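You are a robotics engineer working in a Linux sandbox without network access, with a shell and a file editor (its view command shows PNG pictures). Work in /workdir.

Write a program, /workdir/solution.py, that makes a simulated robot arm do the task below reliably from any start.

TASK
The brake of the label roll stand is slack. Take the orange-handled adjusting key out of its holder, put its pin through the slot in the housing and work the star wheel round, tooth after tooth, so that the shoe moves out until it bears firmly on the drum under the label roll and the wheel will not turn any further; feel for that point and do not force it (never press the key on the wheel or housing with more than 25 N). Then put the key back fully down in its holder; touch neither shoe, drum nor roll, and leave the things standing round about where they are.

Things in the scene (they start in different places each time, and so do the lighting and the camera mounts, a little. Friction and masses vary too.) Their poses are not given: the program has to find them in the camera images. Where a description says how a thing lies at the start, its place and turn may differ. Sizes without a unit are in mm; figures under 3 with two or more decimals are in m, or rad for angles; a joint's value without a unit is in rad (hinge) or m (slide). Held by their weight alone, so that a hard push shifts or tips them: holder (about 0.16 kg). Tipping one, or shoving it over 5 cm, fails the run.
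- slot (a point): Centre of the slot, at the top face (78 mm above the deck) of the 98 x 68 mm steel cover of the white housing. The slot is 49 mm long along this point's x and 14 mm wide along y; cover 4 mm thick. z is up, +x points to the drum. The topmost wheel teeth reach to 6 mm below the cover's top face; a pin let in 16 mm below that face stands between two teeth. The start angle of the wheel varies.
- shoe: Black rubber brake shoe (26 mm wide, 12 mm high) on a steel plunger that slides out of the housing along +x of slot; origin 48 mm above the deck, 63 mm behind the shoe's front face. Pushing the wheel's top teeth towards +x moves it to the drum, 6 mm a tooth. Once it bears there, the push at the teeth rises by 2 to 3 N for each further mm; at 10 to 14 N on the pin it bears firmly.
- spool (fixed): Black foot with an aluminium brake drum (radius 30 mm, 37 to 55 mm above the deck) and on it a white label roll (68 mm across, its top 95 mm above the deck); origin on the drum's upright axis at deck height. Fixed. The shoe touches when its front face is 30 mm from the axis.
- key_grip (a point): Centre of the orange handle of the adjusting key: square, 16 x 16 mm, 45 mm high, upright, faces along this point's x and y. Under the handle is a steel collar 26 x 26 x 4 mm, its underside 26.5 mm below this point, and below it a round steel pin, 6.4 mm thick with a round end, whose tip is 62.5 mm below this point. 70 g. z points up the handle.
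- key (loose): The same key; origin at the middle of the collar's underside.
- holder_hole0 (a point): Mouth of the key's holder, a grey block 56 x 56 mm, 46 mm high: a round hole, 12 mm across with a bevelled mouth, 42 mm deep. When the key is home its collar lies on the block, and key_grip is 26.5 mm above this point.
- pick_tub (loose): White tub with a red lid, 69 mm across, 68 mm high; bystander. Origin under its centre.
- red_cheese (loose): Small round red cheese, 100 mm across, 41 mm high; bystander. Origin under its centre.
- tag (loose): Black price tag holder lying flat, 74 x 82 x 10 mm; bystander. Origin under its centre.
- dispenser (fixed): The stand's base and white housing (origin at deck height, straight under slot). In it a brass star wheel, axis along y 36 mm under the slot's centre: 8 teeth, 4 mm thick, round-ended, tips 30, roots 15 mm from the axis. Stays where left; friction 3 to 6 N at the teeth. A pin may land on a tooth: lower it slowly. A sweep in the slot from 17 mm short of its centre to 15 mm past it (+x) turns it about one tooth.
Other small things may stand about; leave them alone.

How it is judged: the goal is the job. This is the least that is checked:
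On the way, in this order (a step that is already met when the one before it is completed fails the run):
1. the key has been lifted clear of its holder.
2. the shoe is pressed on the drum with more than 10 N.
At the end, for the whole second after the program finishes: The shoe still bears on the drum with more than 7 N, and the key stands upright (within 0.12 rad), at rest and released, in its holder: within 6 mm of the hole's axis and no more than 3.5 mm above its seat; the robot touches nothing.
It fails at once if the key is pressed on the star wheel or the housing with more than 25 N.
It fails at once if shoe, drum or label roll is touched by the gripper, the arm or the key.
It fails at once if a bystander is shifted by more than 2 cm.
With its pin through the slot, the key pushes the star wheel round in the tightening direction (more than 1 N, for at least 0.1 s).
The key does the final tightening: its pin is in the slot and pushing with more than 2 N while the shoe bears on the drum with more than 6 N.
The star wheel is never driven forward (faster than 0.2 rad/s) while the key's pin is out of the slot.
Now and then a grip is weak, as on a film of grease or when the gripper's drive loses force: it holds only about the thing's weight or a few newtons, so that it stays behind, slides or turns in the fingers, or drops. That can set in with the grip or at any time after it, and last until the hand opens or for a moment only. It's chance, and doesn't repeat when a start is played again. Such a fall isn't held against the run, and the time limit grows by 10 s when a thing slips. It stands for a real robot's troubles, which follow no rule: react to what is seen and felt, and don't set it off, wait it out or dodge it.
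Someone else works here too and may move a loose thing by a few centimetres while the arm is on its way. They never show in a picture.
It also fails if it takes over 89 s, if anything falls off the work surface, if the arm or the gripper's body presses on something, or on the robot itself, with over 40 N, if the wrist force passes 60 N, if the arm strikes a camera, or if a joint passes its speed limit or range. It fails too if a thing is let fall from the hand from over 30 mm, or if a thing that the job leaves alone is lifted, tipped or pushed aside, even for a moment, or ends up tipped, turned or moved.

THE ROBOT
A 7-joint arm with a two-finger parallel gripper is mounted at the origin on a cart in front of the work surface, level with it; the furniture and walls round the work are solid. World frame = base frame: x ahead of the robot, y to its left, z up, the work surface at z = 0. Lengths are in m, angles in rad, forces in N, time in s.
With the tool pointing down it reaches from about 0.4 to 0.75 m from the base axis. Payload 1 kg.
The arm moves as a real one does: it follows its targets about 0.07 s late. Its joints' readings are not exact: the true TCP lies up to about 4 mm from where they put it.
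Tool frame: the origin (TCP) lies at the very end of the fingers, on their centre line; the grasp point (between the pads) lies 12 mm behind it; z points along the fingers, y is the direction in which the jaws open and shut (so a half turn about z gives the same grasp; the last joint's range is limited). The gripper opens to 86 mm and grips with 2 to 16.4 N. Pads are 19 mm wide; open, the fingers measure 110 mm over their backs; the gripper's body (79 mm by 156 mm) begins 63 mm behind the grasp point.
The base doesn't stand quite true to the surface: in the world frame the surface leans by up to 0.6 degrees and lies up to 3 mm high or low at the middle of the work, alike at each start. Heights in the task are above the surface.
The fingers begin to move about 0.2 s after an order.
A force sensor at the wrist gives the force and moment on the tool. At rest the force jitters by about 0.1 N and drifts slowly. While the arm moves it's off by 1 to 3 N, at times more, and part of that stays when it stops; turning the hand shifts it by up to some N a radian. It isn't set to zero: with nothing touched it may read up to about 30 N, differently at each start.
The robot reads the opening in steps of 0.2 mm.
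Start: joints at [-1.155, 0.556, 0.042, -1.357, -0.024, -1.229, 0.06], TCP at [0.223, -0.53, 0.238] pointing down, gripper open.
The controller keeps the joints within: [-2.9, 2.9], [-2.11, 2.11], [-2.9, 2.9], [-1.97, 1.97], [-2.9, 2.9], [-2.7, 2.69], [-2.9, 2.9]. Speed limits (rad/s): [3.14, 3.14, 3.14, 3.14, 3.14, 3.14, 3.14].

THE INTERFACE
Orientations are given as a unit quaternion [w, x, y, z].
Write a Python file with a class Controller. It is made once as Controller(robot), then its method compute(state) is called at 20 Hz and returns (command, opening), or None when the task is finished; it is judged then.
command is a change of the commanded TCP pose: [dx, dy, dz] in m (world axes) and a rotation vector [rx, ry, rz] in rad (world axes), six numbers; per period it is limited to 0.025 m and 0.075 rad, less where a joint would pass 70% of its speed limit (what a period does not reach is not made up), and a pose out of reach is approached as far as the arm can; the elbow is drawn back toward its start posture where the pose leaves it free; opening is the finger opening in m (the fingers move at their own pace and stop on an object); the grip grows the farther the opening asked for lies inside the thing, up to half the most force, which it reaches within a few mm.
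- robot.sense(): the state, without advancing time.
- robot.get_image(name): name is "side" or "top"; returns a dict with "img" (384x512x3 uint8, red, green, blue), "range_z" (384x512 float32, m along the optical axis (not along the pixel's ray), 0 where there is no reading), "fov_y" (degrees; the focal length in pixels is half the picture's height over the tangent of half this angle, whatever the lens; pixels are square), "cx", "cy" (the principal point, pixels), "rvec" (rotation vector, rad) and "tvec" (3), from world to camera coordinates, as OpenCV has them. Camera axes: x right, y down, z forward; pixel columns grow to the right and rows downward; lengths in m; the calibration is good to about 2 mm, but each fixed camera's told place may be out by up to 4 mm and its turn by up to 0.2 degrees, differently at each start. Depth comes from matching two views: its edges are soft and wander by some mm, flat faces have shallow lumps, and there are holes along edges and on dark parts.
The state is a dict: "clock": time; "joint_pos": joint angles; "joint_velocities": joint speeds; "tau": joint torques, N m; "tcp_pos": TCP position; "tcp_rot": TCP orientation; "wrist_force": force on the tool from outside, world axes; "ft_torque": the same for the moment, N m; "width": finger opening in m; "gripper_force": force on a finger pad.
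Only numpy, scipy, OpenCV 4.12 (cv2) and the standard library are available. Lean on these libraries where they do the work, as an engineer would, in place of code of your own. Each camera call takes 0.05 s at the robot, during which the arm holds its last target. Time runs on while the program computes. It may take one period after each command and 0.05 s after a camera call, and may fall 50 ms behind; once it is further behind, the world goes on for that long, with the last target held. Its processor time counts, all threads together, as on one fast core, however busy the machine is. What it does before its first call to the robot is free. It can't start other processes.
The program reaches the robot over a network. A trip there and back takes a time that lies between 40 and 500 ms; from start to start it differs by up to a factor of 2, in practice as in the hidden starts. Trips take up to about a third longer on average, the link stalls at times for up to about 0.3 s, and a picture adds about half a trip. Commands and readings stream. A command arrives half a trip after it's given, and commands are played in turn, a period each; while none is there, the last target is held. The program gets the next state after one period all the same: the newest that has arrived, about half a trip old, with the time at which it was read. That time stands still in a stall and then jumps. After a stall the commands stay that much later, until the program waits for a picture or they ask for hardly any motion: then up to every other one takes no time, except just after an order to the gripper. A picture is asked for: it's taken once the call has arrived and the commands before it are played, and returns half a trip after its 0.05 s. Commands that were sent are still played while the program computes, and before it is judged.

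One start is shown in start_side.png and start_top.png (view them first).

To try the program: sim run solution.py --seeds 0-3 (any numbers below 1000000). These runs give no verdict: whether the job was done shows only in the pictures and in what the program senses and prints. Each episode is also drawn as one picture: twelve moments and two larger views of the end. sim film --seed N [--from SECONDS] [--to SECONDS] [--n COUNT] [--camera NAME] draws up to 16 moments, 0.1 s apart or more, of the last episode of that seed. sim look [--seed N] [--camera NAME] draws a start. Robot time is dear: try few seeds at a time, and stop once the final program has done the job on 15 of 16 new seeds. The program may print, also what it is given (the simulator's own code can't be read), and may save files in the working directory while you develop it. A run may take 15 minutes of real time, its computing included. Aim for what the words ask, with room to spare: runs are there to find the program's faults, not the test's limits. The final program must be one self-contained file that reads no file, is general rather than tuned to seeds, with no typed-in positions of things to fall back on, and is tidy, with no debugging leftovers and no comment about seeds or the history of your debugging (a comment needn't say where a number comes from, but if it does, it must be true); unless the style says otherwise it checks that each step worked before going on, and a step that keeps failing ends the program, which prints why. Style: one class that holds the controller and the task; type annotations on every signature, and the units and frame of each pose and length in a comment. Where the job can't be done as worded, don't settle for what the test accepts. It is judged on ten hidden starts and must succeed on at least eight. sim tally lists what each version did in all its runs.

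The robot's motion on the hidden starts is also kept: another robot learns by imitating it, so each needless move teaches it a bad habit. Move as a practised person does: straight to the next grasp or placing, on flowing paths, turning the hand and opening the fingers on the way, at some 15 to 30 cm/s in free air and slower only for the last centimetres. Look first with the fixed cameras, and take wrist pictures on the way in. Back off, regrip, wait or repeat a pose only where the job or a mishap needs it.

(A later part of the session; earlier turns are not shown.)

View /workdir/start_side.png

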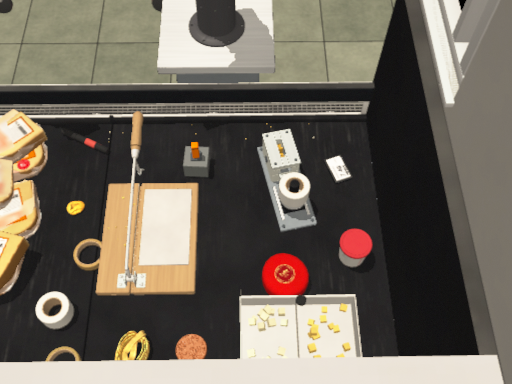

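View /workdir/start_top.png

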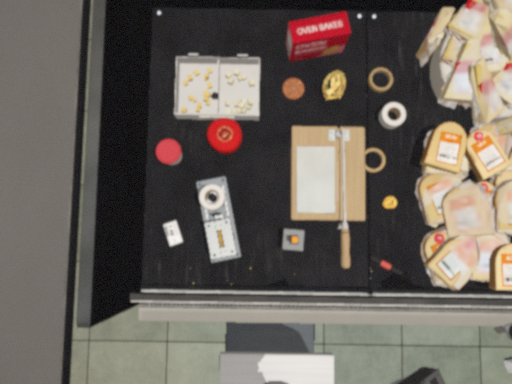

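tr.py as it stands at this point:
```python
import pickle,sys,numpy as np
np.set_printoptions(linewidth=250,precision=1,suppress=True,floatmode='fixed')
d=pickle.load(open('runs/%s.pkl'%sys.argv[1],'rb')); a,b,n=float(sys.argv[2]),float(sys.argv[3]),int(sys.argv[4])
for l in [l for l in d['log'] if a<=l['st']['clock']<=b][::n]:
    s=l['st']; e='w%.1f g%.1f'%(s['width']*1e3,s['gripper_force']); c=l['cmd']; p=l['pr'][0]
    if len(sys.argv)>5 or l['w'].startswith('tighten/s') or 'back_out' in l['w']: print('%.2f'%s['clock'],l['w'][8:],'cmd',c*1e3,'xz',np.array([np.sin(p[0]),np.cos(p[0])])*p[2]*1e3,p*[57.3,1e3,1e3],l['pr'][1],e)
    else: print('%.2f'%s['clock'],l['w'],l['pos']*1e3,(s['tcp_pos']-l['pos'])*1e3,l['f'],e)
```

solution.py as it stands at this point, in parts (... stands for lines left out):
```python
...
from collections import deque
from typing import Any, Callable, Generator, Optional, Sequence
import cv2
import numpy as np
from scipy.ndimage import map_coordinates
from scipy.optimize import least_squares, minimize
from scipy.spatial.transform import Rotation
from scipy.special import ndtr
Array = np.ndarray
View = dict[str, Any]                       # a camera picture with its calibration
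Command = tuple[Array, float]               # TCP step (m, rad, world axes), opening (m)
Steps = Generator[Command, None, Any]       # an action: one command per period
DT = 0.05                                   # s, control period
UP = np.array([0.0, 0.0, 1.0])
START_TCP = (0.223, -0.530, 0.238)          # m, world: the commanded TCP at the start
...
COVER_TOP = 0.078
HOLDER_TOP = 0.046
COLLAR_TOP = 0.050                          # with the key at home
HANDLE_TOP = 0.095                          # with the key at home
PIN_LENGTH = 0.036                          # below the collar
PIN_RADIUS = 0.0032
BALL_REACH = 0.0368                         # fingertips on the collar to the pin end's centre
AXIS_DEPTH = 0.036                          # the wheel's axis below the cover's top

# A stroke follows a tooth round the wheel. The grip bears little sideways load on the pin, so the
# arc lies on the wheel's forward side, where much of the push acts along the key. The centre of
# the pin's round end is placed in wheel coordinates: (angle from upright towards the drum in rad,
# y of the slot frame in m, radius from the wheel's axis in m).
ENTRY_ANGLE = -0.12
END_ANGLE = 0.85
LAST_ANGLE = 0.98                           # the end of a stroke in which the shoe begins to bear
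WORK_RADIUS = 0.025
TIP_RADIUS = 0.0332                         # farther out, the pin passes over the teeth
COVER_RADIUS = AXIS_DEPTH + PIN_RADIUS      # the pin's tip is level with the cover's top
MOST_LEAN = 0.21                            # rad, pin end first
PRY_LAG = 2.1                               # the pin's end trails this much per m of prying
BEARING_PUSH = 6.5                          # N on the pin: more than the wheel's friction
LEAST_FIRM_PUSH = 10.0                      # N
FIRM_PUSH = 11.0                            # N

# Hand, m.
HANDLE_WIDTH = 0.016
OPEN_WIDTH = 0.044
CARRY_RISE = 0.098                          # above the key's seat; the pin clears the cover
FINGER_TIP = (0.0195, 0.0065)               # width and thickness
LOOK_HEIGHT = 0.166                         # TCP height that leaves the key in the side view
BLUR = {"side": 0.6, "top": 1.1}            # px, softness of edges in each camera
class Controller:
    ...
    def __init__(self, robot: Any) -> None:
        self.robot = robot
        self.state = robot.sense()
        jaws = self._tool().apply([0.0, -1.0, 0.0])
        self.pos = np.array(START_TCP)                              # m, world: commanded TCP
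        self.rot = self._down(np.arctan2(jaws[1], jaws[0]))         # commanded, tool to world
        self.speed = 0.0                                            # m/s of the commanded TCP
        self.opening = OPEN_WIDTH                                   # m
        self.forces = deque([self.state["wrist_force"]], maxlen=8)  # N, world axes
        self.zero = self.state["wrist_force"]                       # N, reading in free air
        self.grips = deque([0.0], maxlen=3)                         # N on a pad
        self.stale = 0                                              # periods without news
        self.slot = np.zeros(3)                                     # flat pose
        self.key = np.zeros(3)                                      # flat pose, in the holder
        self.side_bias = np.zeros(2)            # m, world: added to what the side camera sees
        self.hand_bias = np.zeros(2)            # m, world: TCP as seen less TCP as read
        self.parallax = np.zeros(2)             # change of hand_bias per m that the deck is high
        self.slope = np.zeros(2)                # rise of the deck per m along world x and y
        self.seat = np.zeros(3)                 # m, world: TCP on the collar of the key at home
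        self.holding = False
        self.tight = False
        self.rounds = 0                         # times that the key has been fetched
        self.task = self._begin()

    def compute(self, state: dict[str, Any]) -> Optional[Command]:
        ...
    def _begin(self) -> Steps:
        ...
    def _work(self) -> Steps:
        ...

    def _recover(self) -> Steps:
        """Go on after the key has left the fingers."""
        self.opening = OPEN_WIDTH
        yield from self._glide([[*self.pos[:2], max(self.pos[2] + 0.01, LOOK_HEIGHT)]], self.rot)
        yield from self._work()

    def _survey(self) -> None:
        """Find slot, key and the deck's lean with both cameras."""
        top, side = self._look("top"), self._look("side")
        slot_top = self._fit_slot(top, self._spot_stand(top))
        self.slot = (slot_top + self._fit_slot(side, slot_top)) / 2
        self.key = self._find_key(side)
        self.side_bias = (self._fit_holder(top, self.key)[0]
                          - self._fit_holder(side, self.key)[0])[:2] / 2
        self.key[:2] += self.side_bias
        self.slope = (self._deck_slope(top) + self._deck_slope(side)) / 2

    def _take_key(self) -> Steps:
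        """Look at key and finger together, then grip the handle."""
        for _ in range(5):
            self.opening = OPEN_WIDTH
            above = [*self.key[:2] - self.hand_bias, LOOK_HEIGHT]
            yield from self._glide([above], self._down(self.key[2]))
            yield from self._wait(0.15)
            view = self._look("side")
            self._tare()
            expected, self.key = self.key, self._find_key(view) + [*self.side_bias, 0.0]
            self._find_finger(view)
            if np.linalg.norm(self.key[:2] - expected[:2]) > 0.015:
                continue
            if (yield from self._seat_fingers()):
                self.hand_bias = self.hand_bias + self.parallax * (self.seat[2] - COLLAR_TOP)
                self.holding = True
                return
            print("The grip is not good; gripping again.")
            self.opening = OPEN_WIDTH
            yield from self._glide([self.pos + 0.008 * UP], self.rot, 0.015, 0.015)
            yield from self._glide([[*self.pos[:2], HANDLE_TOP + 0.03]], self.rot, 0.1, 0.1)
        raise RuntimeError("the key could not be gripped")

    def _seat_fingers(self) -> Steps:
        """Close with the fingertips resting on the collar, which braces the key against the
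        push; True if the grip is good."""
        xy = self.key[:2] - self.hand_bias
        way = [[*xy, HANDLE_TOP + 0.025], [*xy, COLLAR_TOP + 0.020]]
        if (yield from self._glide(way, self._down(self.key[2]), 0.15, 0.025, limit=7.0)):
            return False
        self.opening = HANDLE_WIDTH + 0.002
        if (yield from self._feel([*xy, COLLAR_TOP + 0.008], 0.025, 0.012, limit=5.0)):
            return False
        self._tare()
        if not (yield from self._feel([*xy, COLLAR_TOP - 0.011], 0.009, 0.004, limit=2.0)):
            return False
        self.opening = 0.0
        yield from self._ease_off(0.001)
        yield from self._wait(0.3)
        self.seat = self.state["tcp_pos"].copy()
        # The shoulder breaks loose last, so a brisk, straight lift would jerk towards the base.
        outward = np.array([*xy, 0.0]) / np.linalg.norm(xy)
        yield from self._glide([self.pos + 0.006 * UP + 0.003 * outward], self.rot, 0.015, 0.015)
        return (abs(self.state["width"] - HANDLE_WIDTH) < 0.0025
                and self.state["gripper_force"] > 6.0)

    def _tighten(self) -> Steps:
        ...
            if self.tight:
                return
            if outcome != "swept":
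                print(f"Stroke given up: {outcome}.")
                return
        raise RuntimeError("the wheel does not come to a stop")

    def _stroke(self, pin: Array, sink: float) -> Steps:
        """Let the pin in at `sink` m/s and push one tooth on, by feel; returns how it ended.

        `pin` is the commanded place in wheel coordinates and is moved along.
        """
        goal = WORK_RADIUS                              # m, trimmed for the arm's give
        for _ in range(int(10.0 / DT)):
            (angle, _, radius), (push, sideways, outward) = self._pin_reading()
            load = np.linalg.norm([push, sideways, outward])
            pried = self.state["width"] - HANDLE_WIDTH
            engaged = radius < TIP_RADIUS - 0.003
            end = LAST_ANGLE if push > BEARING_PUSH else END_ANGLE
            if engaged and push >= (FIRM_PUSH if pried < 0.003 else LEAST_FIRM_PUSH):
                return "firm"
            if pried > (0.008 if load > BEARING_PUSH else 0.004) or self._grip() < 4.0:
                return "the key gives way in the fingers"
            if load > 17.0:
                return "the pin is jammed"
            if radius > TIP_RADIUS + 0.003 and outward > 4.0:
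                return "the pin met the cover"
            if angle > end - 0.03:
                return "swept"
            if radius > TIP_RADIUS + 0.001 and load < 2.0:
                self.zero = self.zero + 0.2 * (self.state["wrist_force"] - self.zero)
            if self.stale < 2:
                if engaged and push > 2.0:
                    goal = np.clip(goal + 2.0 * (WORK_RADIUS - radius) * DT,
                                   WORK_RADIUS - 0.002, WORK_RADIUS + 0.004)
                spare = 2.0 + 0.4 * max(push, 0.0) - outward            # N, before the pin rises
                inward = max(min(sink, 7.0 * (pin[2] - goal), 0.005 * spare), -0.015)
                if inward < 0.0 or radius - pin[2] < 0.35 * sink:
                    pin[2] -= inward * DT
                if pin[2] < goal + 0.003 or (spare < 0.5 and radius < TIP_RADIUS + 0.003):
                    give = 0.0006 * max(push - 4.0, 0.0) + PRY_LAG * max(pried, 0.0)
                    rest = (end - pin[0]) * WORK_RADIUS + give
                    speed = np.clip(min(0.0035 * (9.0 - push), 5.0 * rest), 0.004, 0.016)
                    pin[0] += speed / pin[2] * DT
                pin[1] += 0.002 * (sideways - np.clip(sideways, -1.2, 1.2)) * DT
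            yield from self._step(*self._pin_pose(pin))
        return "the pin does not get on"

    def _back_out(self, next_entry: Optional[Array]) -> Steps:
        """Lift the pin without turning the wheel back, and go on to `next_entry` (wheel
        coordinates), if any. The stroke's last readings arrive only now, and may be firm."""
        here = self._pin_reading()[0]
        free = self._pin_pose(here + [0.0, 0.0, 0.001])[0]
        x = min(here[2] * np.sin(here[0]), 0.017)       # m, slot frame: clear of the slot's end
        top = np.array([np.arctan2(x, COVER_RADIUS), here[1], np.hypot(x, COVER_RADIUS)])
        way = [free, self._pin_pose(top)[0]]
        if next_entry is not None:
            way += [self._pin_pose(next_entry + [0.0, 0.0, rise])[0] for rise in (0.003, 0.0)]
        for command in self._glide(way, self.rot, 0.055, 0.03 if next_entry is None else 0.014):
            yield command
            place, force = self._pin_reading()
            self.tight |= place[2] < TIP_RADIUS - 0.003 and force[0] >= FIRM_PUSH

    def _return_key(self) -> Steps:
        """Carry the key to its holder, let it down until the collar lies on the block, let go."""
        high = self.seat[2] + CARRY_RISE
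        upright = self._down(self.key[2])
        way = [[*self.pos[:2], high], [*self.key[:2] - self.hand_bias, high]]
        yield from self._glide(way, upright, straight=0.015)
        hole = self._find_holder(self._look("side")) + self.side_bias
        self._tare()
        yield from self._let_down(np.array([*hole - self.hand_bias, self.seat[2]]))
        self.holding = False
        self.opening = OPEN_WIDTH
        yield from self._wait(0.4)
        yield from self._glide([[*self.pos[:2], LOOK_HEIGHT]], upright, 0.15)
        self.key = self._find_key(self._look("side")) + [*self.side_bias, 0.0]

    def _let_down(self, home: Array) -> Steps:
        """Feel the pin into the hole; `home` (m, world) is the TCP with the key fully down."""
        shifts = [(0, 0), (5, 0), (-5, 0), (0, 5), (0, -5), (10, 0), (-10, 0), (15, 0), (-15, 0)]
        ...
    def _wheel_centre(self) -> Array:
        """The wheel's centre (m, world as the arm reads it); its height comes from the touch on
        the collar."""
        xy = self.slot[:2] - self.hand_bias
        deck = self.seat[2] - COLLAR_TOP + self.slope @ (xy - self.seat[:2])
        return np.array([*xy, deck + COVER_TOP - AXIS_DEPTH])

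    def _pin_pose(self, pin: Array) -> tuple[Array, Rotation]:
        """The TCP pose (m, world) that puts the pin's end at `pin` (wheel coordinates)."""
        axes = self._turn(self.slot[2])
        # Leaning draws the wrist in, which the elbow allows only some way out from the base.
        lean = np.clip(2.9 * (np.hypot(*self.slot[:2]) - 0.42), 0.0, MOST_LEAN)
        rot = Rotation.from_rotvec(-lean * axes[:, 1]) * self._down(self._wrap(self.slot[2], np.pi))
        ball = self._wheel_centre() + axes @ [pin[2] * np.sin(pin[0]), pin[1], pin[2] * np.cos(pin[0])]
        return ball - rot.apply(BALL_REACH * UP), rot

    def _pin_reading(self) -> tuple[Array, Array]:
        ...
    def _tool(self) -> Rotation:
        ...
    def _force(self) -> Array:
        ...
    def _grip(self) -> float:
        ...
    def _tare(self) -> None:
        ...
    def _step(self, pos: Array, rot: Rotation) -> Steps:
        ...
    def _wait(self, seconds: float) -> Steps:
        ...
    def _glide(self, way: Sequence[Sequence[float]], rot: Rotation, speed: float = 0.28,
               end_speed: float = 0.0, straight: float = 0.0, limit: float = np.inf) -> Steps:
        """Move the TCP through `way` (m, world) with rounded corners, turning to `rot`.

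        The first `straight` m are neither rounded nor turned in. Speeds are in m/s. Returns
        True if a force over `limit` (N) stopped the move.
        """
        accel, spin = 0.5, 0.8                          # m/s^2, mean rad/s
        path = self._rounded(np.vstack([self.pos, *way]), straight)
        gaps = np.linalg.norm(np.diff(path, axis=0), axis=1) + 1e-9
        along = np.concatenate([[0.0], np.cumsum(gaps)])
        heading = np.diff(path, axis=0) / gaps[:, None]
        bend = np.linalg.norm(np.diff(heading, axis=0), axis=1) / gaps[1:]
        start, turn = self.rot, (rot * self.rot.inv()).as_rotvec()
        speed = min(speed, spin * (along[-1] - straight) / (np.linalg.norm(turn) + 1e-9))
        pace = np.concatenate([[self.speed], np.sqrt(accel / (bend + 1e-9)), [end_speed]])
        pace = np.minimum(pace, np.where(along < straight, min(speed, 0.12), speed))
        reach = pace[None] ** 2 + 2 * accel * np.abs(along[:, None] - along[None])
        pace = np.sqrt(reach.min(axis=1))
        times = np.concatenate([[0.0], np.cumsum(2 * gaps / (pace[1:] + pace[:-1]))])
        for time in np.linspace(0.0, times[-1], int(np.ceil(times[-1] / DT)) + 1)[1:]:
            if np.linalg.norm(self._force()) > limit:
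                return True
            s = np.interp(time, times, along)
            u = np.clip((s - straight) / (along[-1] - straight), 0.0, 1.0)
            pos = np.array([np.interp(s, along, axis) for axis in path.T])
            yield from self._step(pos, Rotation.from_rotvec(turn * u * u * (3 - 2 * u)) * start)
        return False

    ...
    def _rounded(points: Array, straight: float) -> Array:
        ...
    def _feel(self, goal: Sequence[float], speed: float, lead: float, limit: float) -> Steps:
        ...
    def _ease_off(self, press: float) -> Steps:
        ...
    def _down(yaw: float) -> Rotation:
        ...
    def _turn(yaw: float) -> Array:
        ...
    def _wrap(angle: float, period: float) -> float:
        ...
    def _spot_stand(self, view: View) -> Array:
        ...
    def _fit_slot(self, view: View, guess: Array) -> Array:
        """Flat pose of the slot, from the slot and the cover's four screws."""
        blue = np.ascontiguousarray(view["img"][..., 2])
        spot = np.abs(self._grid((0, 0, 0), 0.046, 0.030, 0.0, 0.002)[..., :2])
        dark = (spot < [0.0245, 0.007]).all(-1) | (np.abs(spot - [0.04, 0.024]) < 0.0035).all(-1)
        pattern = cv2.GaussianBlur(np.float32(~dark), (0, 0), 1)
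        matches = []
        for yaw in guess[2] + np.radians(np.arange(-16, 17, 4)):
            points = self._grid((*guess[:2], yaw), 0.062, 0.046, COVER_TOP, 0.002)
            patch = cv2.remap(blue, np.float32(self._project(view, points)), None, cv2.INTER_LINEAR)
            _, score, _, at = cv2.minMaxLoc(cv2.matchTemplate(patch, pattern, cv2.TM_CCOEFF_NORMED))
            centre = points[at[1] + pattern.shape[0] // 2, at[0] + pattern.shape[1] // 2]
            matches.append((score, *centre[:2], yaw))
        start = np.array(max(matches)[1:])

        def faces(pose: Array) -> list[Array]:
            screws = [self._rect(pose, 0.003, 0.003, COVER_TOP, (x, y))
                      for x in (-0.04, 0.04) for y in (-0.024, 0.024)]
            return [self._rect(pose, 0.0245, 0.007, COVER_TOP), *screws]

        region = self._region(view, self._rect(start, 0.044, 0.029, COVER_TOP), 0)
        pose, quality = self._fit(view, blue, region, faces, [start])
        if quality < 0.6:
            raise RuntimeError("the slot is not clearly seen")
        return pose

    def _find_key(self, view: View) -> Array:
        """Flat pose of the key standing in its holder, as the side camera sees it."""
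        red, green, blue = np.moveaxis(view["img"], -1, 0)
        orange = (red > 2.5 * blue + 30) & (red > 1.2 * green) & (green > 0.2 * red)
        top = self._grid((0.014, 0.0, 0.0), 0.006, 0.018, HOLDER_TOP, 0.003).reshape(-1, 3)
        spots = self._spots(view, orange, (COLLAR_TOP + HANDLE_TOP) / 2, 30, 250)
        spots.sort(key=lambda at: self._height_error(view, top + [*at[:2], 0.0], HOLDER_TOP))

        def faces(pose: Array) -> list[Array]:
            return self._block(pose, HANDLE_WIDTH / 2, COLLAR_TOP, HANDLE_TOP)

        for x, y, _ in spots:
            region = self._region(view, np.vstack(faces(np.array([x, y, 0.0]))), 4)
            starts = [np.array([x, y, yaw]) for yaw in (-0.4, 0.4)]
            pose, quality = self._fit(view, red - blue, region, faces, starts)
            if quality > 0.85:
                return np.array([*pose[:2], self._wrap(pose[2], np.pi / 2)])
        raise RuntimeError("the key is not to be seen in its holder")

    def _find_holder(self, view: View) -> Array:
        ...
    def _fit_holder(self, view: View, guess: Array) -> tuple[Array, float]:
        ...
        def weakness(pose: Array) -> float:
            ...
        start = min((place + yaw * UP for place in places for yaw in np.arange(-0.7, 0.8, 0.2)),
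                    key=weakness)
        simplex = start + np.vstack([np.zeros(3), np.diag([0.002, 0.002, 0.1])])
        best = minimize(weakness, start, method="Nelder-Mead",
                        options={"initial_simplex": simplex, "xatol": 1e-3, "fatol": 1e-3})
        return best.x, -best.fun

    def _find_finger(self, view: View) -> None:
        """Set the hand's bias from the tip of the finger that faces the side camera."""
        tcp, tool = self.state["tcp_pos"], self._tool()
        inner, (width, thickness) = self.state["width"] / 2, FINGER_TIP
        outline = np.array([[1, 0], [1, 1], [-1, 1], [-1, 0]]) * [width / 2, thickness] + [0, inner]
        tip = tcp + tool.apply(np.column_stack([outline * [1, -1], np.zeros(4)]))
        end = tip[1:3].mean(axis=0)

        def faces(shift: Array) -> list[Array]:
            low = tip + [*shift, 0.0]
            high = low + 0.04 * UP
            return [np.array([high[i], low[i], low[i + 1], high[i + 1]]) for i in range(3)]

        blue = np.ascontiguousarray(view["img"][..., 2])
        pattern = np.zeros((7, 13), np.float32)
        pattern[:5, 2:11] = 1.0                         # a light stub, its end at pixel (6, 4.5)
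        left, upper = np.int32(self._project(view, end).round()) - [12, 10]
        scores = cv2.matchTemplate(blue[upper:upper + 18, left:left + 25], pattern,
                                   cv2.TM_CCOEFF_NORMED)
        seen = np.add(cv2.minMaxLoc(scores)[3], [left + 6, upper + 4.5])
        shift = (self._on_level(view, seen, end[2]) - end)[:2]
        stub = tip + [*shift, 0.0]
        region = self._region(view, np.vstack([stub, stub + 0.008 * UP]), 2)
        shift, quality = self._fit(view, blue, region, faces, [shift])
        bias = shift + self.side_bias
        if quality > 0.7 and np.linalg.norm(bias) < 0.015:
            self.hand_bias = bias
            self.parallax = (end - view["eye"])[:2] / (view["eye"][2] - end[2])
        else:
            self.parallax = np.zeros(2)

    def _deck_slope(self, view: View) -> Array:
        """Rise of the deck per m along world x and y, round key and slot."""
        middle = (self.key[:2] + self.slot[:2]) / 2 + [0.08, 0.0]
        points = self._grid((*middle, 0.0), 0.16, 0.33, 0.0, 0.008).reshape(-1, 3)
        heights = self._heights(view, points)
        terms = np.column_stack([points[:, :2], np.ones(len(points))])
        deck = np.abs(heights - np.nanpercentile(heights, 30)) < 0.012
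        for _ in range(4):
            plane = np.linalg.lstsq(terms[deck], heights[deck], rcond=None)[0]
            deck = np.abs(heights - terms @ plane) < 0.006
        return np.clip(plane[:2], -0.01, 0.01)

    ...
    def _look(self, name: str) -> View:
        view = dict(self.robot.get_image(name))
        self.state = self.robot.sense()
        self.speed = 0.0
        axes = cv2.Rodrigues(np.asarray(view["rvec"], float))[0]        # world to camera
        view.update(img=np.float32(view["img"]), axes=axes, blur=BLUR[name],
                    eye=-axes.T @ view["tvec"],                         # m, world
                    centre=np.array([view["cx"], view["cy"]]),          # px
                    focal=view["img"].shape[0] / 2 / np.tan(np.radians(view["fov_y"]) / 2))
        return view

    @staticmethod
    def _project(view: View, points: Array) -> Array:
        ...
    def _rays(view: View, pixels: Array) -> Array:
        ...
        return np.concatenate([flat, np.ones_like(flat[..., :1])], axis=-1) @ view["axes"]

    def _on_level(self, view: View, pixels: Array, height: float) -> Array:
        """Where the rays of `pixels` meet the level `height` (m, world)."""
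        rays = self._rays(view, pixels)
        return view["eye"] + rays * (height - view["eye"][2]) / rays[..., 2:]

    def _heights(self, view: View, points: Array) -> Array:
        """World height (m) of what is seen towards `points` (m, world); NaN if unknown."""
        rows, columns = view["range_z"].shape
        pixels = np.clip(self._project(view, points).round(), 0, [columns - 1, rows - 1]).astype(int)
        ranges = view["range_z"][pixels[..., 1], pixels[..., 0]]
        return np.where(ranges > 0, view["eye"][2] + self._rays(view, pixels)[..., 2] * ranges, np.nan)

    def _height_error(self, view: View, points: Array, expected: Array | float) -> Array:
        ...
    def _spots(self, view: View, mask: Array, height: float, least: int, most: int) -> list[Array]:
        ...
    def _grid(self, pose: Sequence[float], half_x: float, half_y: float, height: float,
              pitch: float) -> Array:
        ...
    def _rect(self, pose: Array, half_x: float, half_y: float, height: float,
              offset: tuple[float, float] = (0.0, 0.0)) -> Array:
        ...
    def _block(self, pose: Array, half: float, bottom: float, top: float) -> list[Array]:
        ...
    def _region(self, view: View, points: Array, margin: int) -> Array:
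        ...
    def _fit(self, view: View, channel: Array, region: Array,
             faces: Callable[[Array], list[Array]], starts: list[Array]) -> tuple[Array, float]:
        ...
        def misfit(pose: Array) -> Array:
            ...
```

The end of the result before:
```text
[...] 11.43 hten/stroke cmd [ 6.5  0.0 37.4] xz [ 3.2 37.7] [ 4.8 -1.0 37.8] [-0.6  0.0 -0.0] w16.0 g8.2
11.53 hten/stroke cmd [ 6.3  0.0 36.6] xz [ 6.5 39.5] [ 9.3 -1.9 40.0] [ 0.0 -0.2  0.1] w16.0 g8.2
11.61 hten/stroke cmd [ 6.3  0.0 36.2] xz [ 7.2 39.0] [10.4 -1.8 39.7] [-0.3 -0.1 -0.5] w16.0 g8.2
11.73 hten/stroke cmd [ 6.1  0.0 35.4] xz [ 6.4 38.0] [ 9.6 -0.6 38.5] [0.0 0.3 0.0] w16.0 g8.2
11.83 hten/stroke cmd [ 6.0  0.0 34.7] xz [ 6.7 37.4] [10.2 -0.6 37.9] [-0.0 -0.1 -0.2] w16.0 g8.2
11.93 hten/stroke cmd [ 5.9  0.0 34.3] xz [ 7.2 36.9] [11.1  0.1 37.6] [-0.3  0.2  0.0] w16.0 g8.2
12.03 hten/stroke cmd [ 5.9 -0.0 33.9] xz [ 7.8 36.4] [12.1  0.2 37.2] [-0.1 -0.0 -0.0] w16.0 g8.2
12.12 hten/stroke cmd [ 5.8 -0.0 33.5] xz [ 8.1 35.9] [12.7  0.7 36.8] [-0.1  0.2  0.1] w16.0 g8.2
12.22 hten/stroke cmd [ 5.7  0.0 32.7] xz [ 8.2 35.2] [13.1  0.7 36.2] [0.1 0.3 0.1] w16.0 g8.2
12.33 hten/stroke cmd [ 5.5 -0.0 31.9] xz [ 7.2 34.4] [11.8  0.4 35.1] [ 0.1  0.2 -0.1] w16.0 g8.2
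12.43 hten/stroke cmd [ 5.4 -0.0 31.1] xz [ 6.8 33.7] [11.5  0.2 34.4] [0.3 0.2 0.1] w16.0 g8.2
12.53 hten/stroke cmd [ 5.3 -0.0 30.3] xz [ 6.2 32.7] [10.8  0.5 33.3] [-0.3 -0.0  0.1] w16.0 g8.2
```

```bash
cd /workdir; python - <<'E'
s=open('solution.py').read()
def sub(a,b,new):
    global s
    i=s.index(a); j=s.index(b,i); s=s[:i]+new+s[j:]
def rep(a,b):
    global s
    assert a in s,a
    s=s.replace(a,b)
sub("    def _survey","    def _seat_fingers",'''    def _survey(self) -> None:
        """Find slot, holder, key and the deck's lean with both cameras."""
        top, side = self._look("top"), self._look("side")
        slot_top = self._fit_slot(top, self._spot_stand(top))
        slot_side = self._fit_slot(side, slot_top)
        self.slot = (slot_top + slot_side) / 2
        self.side_bias = (slot_top - slot_side)[:2] / 2
        self.holder = self._spot_holder(top, side)
        self.key = self._find_key(side)
        if self.key is None:
            raise RuntimeError("the key is not in its holder")
        self.slope = (self._deck_slope(top) + self._deck_slope(side)) / 2
        self.backdrop = side

    def _take_key(self) -> Steps:
        """Look at key and finger together on the way in, then grip the handle."""
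        for attempt in range(5):
            self.opening = OPEN_WIDTH
            yield from self._glide([self._lookout()], self._down(self.key[2]))
            yield from self._wait(0.15)
            view = self._look("side")
            self._tare()
            self.key = self._find_key(view)
            if self.key is None:
                raise RuntimeError("the key is not in its holder")
            if not self._find_finger(view) and attempt == 0:
                self.backdrop = view
                continue
            if (yield from self._seat_fingers()):
                self.hand_bias = self.hand_bias + self.parallax * (self.seat[2] - COLLAR_TOP)
                self.holding = True
                return
            print("The grip is not good; gripping again.")
            self.opening = OPEN_WIDTH
            yield from self._glide([self.pos + 0.008 * UP], self.rot, 0.015, 0.015)
            yield from self._glide([[*self.pos[:2], HANDLE_TOP + 0.03]], self.rot, 0.1, 0.1)
        raise RuntimeError("the key could not be gripped")

    def _lookout(self) -> Array:
        """The TCP place (m, world) nearest above the key from which the side camera sees the
        key, and the front finger against dark deck."""
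        finger = 0.03 * self._turn(self.key[2])[:, 0]
        places = [np.array([*self.key[:2] - self.hand_bias + shift, LOOK_HEIGHT])
                  for shift in ((0, 0), (0.02, -0.07), (0.02, 0.07), (0.05, -0.07), (0.05, 0.07))]

        def clutter(place: Array) -> float:
            region = self._region(self.backdrop, (place + finger)[None], 8)
            return max(np.percentile(self.backdrop["img"][..., 2][region], 92), 75.0)

        return min(places, key=clutter)

''')
rep('''        self.key = np.zeros(3)                                      # flat pose, in the holder
''','''        self.holder = np.zeros(3)                                   # flat pose
        self.key = np.zeros(3)                                      # flat pose, in the holder
        self.backdrop: View = {}                # the side view without the arm
''')
rep("self.opening = HANDLE_WIDTH + 0.002","self.opening = HANDLE_WIDTH + 0.0008")
rep('''        hole = self._find_holder(self._look("side")) + self.side_bias
        self._tare()
        yield from self._let_down(np.array([*hole - self.hand_bias, self.seat[2]]))''','''        self._find_holder(self._look("side"))
        self._tare()
        yield from self._let_down(np.array([*self.holder[:2] - self.hand_bias, self.seat[2]]))''')
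rep('''        self.key = self._find_key(self._look("side")) + [*self.side_bias, 0.0]

''','''        self.key = self._find_key(self._look("side"))
        if self.key is None:
            raise RuntimeError("the key is not in its holder")

''')
sub("    def _find_key","    def _find_finger",'''    def _spot_holder(self, top: View, side: View) -> Array:
        """Rough flat pose of the holder: the square that both cameras see at its height, with
        the key's handle on it or hidden from sight."""
        points = self._grid((0.52, 0.0, 0.0), 0.18, 0.42, HOLDER_TOP, OUTLINE_PITCH)
        slack = np.ones((3, 3), np.uint8)
        score = sum(cv2.dilate(self._squares(view, points - [*shift, 0.0]), slack)
                    for view, shift in ((top, -self.side_bias), (side, self.side_bias)))
        handle = cv2.dilate(np.float32(side["orange"] | side["wood"]), slack)
        score *= self._sample(side, handle, points - [*self.side_bias, 0.0] + 0.03 * UP)
        if score.max() < 0.6:
            raise RuntimeError("the key's holder is not to be seen")
        return points.reshape(-1, 3)[score.argmax()] * [1.0, 1.0, 0.0]

    def _find_holder(self, view: View) -> None:
        """Update the holder's pose from the side view; it may have been moved some cm."""
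        points = self._grid((*self.holder[:2] - self.side_bias, 0.0), 0.11, 0.11, HOLDER_TOP,
                            OUTLINE_PITCH)
        likeliest = points.reshape(-1, 3)[self._squares(view, points).argmax()]
        fits = [self._fit_holder(view, guess)
                for guess in (self.holder[:2] - self.side_bias, likeliest)]
        pose, strength = max(fits, key=lambda fit: fit[1])
        if strength < 0.25:
            raise RuntimeError("the key's holder is not to be seen")
        self.holder = pose + [*self.side_bias, 0.0]

    def _squares(self, view: View, points: Array) -> Array:
        """For each point of a level grid (m, world): how well the edges round it follow the
        outline of the holder's top, at most 1."""
        edges = self._edges(self._sample(view, view["img"][..., 2], points),
                            self._sample(view, np.float32(view["wood"]), points) > 0)
        spots = self._grid((0, 0, 0), 0.045, 0.045, 0.0, OUTLINE_PITCH)
        scores = []
        for yaw in np.radians(np.arange(-40, 50, 10)):
            reach = np.abs(spots @ self._turn(yaw)).max(axis=-1)
            square = np.float32(np.clip((0.028 - reach) / OUTLINE_PITCH + 0.5, 0.0, 1.0))
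            outline = np.gradient(square)[::-1]
            scores.append(sum(cv2.filter2D(seen, -1, drawn, borderType=cv2.BORDER_CONSTANT)
                              for seen, drawn in zip(edges, outline)) / np.hypot(*outline).sum())
        return np.max(scores, axis=0)

    def _fit_holder(self, view: View, guess: Array) -> tuple[Array, float]:
        """Flat pose near `guess` (m, world) at which the holder's silhouette best follows
        light-to-dark edges, and their strength. Shadows on the block do not shift them."""
        edges = self._edges(view["img"][..., 2], view["wood"])
        u = np.linspace(0.1, 0.9, 12)[:, None, None]

        def weakness(pose: Array) -> float:
            corners = np.vstack([self._rect(pose, 0.028, 0.028, z) for z in (0.0, HOLDER_TOP)])
            outline = cv2.convexHull(np.float32(self._project(view, corners)))[:, 0]
            sides = np.roll(outline, -1, axis=0) - outline
            along_x, along_y = (map_coordinates(edge, (outline + u * sides).T[::-1], order=1)
                                for edge in edges)
            outward = along_x.mean(axis=1) @ sides[:, 1] - along_y.mean(axis=1) @ sides[:, 0]
            return outward / np.linalg.norm(sides, axis=1).sum()

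        places = self._grid((*guess[:2], 0.0), 0.008, 0.008, 0.0, 0.004).reshape(-1, 3)
        start = min((place + yaw * UP for place in places for yaw in np.arange(-0.7, 0.8, 0.2)),
                    key=weakness)
        simplex = start + np.vstack([np.zeros(3), np.diag([0.002, 0.002, 0.1])])
        best = minimize(weakness, start, method="Nelder-Mead",
                        options={"initial_simplex": simplex, "xatol": 1e-3, "fatol": 1e-4})
        return best.x, -best.fun

    def _find_key(self, view: View) -> Optional[Array]:
        """Flat pose of the key in its holder, from the side view; None if it is not there.

        Where something hides the handle, the holder's pose stands in for it.
        """
        self._find_holder(view)
        start = self.holder - [*self.side_bias, 0.0]

        def faces(pose: Array) -> list[Array]:
            return self._block(pose, HANDLE_WIDTH / 2, COLLAR_TOP, HANDLE_TOP)

        handle = self._region(view, np.vstack(faces(start)), 0)
        if (view["orange"] | view["wood"])[handle].mean() < 0.4:
            return None
        if view["orange"][handle].mean() > 0.4:
            region = self._region(view, np.vstack(faces(start)), 4) & ~view["wood"]
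            pose, quality = self._fit(view, view["img"][..., 0] - view["img"][..., 2], region,
                                      faces, [start + yaw * UP for yaw in (-0.3, 0.3)])
            if quality > 0.85:
                start = pose
        return np.array([*start[:2] + self.side_bias, self._wrap(start[2], np.pi / 2)])

''')
rep('''    def _find_finger(self, view: View) -> None:
        """Set the hand's bias from the tip of the finger that faces the side camera."""''','''    def _find_finger(self, view: View) -> bool:
        """Set the hand's bias from the finger that faces the side camera; True if it was seen."""''')
sub("        if quality > 0.7 and np.linalg.norm(bias)","    def _deck_slope",'''        found = quality > 0.7 and np.linalg.norm(bias) < 0.016
        self.parallax = found * (end - view["eye"])[:2] / (view["eye"][2] - end[2])
        if found:
            self.hand_bias = bias
        return found

''')
rep('''            patch = cv2.remap(blue, np.float32(self._project(view, points)), None, cv2.INTER_LINEAR)
''','''            patch = self._sample(view, blue, points)
''')
rep('''        return view

''','''        red, green, blue = np.moveaxis(view["img"], -1, 0)
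        view["orange"] = (red > 2.5 * blue + 30) & (red > 1.2 * green) & (green > 0.2 * red)
        # Things of wood, such as the cheese cutter's handle, may hide the holder and the key.
        wood = np.uint8((0.75 * red > blue + 10) & (blue > 0.3 * red) & (red > 70))
        kernel = np.ones((3, 3), np.uint8)
        view["wood"] = cv2.dilate(cv2.morphologyEx(wood, cv2.MORPH_OPEN, kernel), kernel) > 0
        return view

''')
rep('''    def _heights(''','''    def _sample(self, view: View, channel: Array, points: Array) -> Array:
        """A channel's values towards a grid of `points` (m, world)."""
        return cv2.remap(np.ascontiguousarray(channel), np.float32(self._project(view, points)),
                         None, cv2.INTER_LINEAR)

    @staticmethod
    def _edges(channel: Array, hidden: Array) -> list[Array]:
        """Gradient along columns and rows, squashed to under 1 and left out where `hidden`."""
        slopes = np.gradient(cv2.GaussianBlur(channel, (0, 0), 0.6))[::-1]
        seen = 1 - cv2.dilate(np.uint8(hidden), np.ones((3, 3), np.uint8))
        return [seen * slope / (np.hypot(*slopes) + 10.0) for slope in slopes]

    def _heights(''')
rep("BLUR = {","OUTLINE_PITCH = 0.0025                      # m, of the grids searched for the holder\nBLUR = {")
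# strokes
rep("END_ANGLE = 0.85","END_ANGLE = 0.89"); rep("LAST_ANGLE = 0.98","LAST_ANGLE = 1.02"); rep("WORK_RADIUS = 0.025\n","WORK_RADIUS = 0.0265\n"); rep("ENTRY_ANGLE = -0.12","ENTRY_ANGLE = -0.08")
sub("    def _stroke(","    def _back_out",'''    def _stroke(self, pin: Array, sink: float) -> Steps:
        """Let the pin in at `sink` m/s and push one tooth on, by feel; returns how it ended.

        `pin` is the commanded place in wheel coordinates and is moved along.
        """
        pushes = []                                     # N, while the pin drives the tooth
        end = END_ANGLE
        for _ in range(int(10.0 / DT)):
            (angle, _, radius), (push, sideways, outward) = self._pin_reading()
            load = np.linalg.norm([push, sideways, outward])
            pried = max(self.state["width"] - HANDLE_WIDTH, 0.0)
            if radius < ENGAGED_RADIUS and push > 2.5:
                pushes.append(push)
                if push >= (FIRM_PUSH if pried < 0.003 else LEAST_FIRM_PUSH):
                    return "firm"
                if angle > 0.6 and push > min(np.median(pushes) + 1.3, BEARING_PUSH):
                    end = LAST_ANGLE
            if pried > (0.008 if load > BEARING_PUSH else 0.004) or self._grip() < 4.0:
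                return "the key gives way in the fingers"
            if load > 19.0:
                return "the pin is jammed"
            if radius > TIP_RADIUS + 0.0035 and outward > 4.0:
                return "the pin met the cover"
            if angle > end - 0.02:
                return "swept"
            if radius > TIP_RADIUS + 0.001 and load < 2.0:
                self.zero = self.zero + 0.2 * (self.state["wrist_force"] - self.zero)
            if self.stale < 2:
                # Under load the command runs ahead, the arm dips and a pried key slides down.
                goal = min(WORK_RADIUS, (0.0195 + 0.018 * self._lean()) / np.sin(max(pin[0], 0.1)))
                if pushes:
                    goal /= np.cos(np.clip(pin[0] - angle, 0.0, 0.5))
                    goal += 0.00015 * max(push, 0.0) * np.cos(angle) ** 2 + PRY_DROP * pried
                spare = 2.0 + 0.5 * max(push, 0.0) - outward            # N, before the pin rises
                inward = max(min(sink, 7.0 * (pin[2] - goal), 0.005 * spare), -0.012)
                if (radius - pin[2] < 0.35 * sink) if inward > 0.0 else (
                        pin[2] < max(radius + 0.003, goal)):
                    pin[2] -= inward * DT
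                if pushes or pin[2] < goal + 0.003 or spare < 0.5:
                    give = 0.0004 * max(push - 4.0, 0.0) + PRY_LAG * max(pried - 0.001, 0.0)
                    rest = (end - pin[0]) * WORK_RADIUS + give
                    speed = min(0.0035 * (9.0 - load), 5.0 * rest)
                    pin[0] += np.clip(speed, 0.004, 0.016) / pin[2] * DT
                pin[1] += 0.002 * (sideways - np.clip(sideways, -1.2, 1.2)) * DT
            yield from self._step(*self._pin_pose(pin))
        return "the pin does not get on"

''')
rep("place[2] < TIP_RADIUS - 0.003","place[2] < ENGAGED_RADIUS")
rep("TIP_RADIUS = 0.0332","ENGAGED_RADIUS = 0.031                      # farther in, the pin stands between the teeth\nTIP_RADIUS = 0.0332")
rep("BEARING_PUSH = 6.5","PRY_DROP = 0.5                              # and sinks this much\nBEARING_PUSH = 6.5")
rep('''        # Leaning draws the wrist in, which the elbow allows only some way out from the base.
        lean = np.clip(2.9 * (np.hypot(*self.slot[:2]) - 0.42), 0.0, MOST_LEAN)
        rot = Rotation.from_rotvec(-lean * axes[:, 1]) * self._down(self._wrap(self.slot[2], np.pi))
''','''        rot = (Rotation.from_rotvec(-self._lean() * axes[:, 1])
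               * self._down(self._wrap(self.slot[2], np.pi)))
''')
rep('''    def _pin_pose(''','''    def _lean(self) -> float:
        """The key's lean in the slot, rad. It draws the wrist in, which the elbow allows only
        some way out from the base."""
        return np.clip(2.9 * (np.hypot(*self.slot[:2]) - 0.42), 0.0, MOST_LEAN)

    def _pin_pose(''')
rep('''            if np.linalg.norm(self._force()) > limit:
                return True
            s = np.interp(time, times, along)
''','''            s = np.interp(time, times, along)
            if s > 2 * straight and np.linalg.norm(np.median(self.forces, 0) - self.zero) > limit:
                return True
''')
rep("maxlen=8)","maxlen=5)")
rep("True if a force over `limit` (N) stopped the move.","True if, well past them, a lasting force over `limit` (N) stopped the move.")
open('solution.py','w').write(s)
E
cat > t8.py <<'E'
import pickle,numpy as np,glob,sys,time,cv2
from solution import *
np.set_printoptions(linewidth=250,precision=1,suppress=True)
class Rb:
    def __init__(s,d): s.d=d
    def get_image(s,n): return {k:s.d[n][k] for k in('img','range_z','fov_y','cx','cy','rvec','tvec')}
    def sense(s): return pickle.load(open('data/c0_104016.pkl','rb'))['st']
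class C(Controller):
    q=[]
    def _fit(s,*a):
        r=super()._fit(*a); s.q=s.q+[round(float(r[1]),2)]; return r
    def _fit_holder(s,*a):
        r=super()._fit_holder(*a); s.q=s.q+['h%.2f'%r[1]]; return r
D={f[5:-4]:pickle.load(open(f,'rb')) for f in sorted(glob.glob('data/[cs]*.pkl'))}
for f in '28143 15962 1753 28923 20013 44230 25656 16246'.split():
    p=pickle.load(open('runs/%s.pkl'%f,'rb'))['pics']; D[f]={'top':p[0][1],'side':p[1][1]}
rows=[]
for k,d in D.items():
    c=C(Rb(d)); t=time.time()
    try: c._survey()
    except RuntimeError as e: print(k,e,c.q,c.holder); continue
    t=time.time()-t; v=c.backdrop; top=c._look('top')
    ht=c._fit_holder(top,c.holder[:2]+c.side_bias)[0]-[*c.side_bias,0]
    K=[1e3,1e3,57.3]; print(k,'slot',c.slot*K,'holder',c.holder*K,'key-h',(c.key-c.holder)*K,'top-h',(ht-c.holder)*K,c.q,'look',(c._lookout()-c.key)[:2]*1e3,'%.2f'%t)
    h=c.holder-[*c.side_bias,0]; o=c._project(v,np.array([*h[:2],.05])).astype(int)-28
    a=cv2.resize(v['img'][o[1]:o[1]+56,o[0]:o[0]+56].astype(np.uint8),None,fx=5,fy=5,interpolation=cv2.INTER_CUBIC)
    for q in [c._rect(h,.028,.028,.046),c._rect(c.key-[*c.side_bias,0],.008,.008,.095)]: cv2.polylines(a,[((c._project(v,q)-o+.5)*5).astype(np.int32)],True,(0,255,255))
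    cv2.putText(a,k,(2,12),0,.45,(0,255,255)); rows.append(a)
while len(rows)%7: rows.append(rows[0]*0)
cv2.imwrite('v0.png',np.vstack([np.hstack(rows[i:i+7]) for i in range(0,len(rows),7)])[...,::-1])
E
python t8.py
```

View /workdir/v0.png

```text
c0_104016 slot [477.5 201.7  14.4] holder [466.3 -38.8  -1. ] key-h [ 1.2 -0.2 11.7] top-h [-1.  -1.6 -1.2] [0.96, 0.93, 'h0.62', 'h0.62', 0.96, 'h0.74'] look [0. 0.] 0.66
c1_38915 slot [508.2 160.3  36. ] holder [ 452.3 -100.8   -5.8] key-h [ 0.5  0.3 -3.7] top-h [-0.3 -1.7 -0.5] [0.96, 0.92, 'h0.63', 'h0.63', 0.95, 'h0.75'] look [0. 0.] 0.79
c2_86482 slot [483.1 200.   32.3] holder [488.   57.2  11. ] key-h [ 1.6 -1.  -9. ] top-h [ 1.2 -0.9  0.1] [0.96, 0.95, 'h0.65', 'h0.65', 0.97, 'h0.79'] look [0. 0.] 0.70
c3_56262 slot [446.9 220.6 -12.1] holder [464.3  57.5  11.9] key-h [ 0.8 -1.2  4.8] top-h [-0.7 -0.9  0.5] [0.96, 0.92, 'h0.64', 'h0.64', 0.96, 'h0.76'] look [0. 0.] 0.66
c4_19716 slot [459.2 162.1  18.1] holder [447.8  11.   -1.5] key-h [ 1.2  0.  10.3] top-h [-1.5 -0.3 -0.5] [0.96, 0.95, 'h0.61', 'h0.61', 0.97, 'h0.79'] look [0. 0.] 0.64
c5_115126 slot [434.2 105.8  25.3] holder [448.9 -87.   -1.3] key-h [2.  1.  0.3] top-h [-0.5 -0.6 -0.4] [0.95, 0.95, 'h0.57', 'h0.57', 0.94, 'h0.79'] look [0. 0.] 0.62
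s101608 slot [531.1 227.8  -6.9] holder [481.3  56.1 -10.3] key-h [ 1.3  0.8 -5.4] top-h [-0.2  1.2 -1.7] [0.95, 0.95, 'h0.63', 'h0.63', 0.95, 'h0.79'] look [0. 0.] 0.63
s111226 the slot is not clearly seen [0.48] [0. 0. 0.]
s36709 slot [417.7 138.3  -5.9] holder [436.3 -37.1 -14.5] key-h [ 1.2 -0.8 -2.2] top-h [-1.8 -0.2 -0.8] [0.95, 0.94, 'h0.62', 'h0.62', 0.95, 'h0.72'] look [0. 0.] 0.62
s38521 slot [461.9 136.2   2.7] holder [459.2  21.9  10. ] key-h [ 1.2 -1.1 -6.8] top-h [ 0.6 -0.6  0.4] [0.95, 0.95, 'h0.63', 'h0.63', 0.96, 'h0.78'] look [0. 0.] 0.63
s42077 slot [434.8 191.3  38.2] holder [ 422.3 -174.6    7.8] key-h [ 0.  0. -0.] top-h [-4.7 -2.7 -4.5] [0.95, 0.94, 'h0.45', 'h0.31', 'h0.51'] look [ 20. -70.] 0.60
s57333 slot [495.3 150.8  10. ] holder [ 427.4 -148.7   -8.3] key-h [0.9 0.5 6.9] top-h [-2.4 -1.1 -8.4] [0.96, 0.94, 'h0.35', 'h0.35', 0.96, 'h0.56'] look [ 20. -70.] 0.62
s58265 slot [441.6  32.2  35.2] holder [ 429.2 -170.7    7.9] key-h [0. 0. 0.] top-h [-5.9 -6.  -8.7] [0.96, 0.86, 'h0.52', 'h0.36', 'h0.42'] look [ 20. -70.] 0.61
s80457 slot [446.5  92.    4.5] holder [ 417.3 -173.2    7.4] key-h [0. 0. 0.] top-h [-4.  -0.3 -6. ] [0.94, 0.93, 'h0.46', 'h0.28', 'h0.62'] look [ 20. -70.] 0.60
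s81255 slot [550.6 150.3  20.9] holder [ 423.  -170.6    9.8] key-h [0. 0. 0.] top-h [-2.4 -3.1 -1. ] [0.95, 0.92, 'h0.51', 'h0.29', 'h0.56'] look [ 20. -70.] 0.61
s82219 slot [571.1 144.7  35.8] holder [ 449.4 -192.7    5.1] key-h [ 0.  0. -0.] top-h [ 4.1 -1.7 -2.5] [0.95, 0.92, 'h0.52', 'h0.52', 'h0.50'] look [0. 0.] 0.61
s85280 slot [457.9 164.1  51.9] holder [ 464.8 -119.1   15.3] key-h [ 0.4 -0.4  5.1] top-h [-0.6 -1.8  1. ] [0.95, 0.87, 'h0.67', 'h0.67', 0.97, 'h0.76'] look [0. 0.] 0.62
s94147 slot [427.6  81.3   8.6] holder [ 398.  -147.    14.2] key-h [ 1.  -1.5  5. ] top-h [-2.3 -3.8 -3.1] [0.94, 0.93, 'h0.47', 'h0.47', 0.95, 'h0.60'] look [ 50. -70.] 0.61
28143 slot [578.1 135.6  19.7] holder [465.2   2.8 -16.6] key-h [ 0.8  0.4 -0.8] top-h [ 0.3 -0.7 -0.3] [0.95, 0.93, 'h0.62', 'h0.62', 0.96, 'h0.78'] look [0. 0.] 0.63
15962 slot [425.   74.6  17.9] holder [ 432.9 -161.    -9.7] key-h [ 3.2  8.4 16.8] top-h [0.8 4.5 0.4] [0.96, 0.96, 'h0.35', 'h0.35', 0.96, 'h0.49'] look [ 20. -70.] 0.64
1753 slot [523.3 224.5  20.9] holder [440.3 -10.9  -8.8] key-h [ 1.2  0.8 -3.8] top-h [ 0.3  0.2 -2.6] [0.95, 0.96, 'h0.59', 'h0.59', 0.95, 'h0.80'] look [0. 0.] 0.63
28923 slot [486.8 160.4  20.2] holder [475.1  -1.  -16.1] key-h [1.5 0.4 0.5] top-h [-1.4  0.1 -1.2] [0.95, 0.95, 'h0.58', 'h0.58', 0.95, 'h0.80'] look [0. 0.] 0.63
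20013 slot [466.5  83.6   6.5] holder [ 410.6 -119.5    4.4] key-h [ 0.7  0.3 -5.8] top-h [-1.2 -1.3 -1.1] [0.94, 0.9, 'h0.64', 'h0.64', 0.96, 'h0.76'] look [ 20. -70.] 0.64
44230 slot [441.3 106.6  16.9] holder [ 387.8 -197.8    5.1] key-h [0.7 0.2 7.1] top-h [-3.9 -1.2  2.4] [0.94, 0.89, 'h0.48', 'h0.34', 0.96, 'h0.56'] look [ 50. -70.] 0.62
25656 slot [440.3 242.3  28.5] holder [ 412.1 -186.7  -11.2] key-h [0. 0. 0.] top-h [-5.1 -1.3 -1.1] [0.94, 0.95, 'h0.45', 'h0.45', 'h0.64'] look [ 20. -70.] 0.61
16246 slot [501.6 159.8  -4.8] holder [479.   10.8 -13.4] key-h [1.  0.1 5.4] top-h [-0.1  0.6 -1.1] [0.95, 0.93, 'h0.62', 'h0.62', 0.97, 'h0.77'] look [0. 0.] 0.63
```

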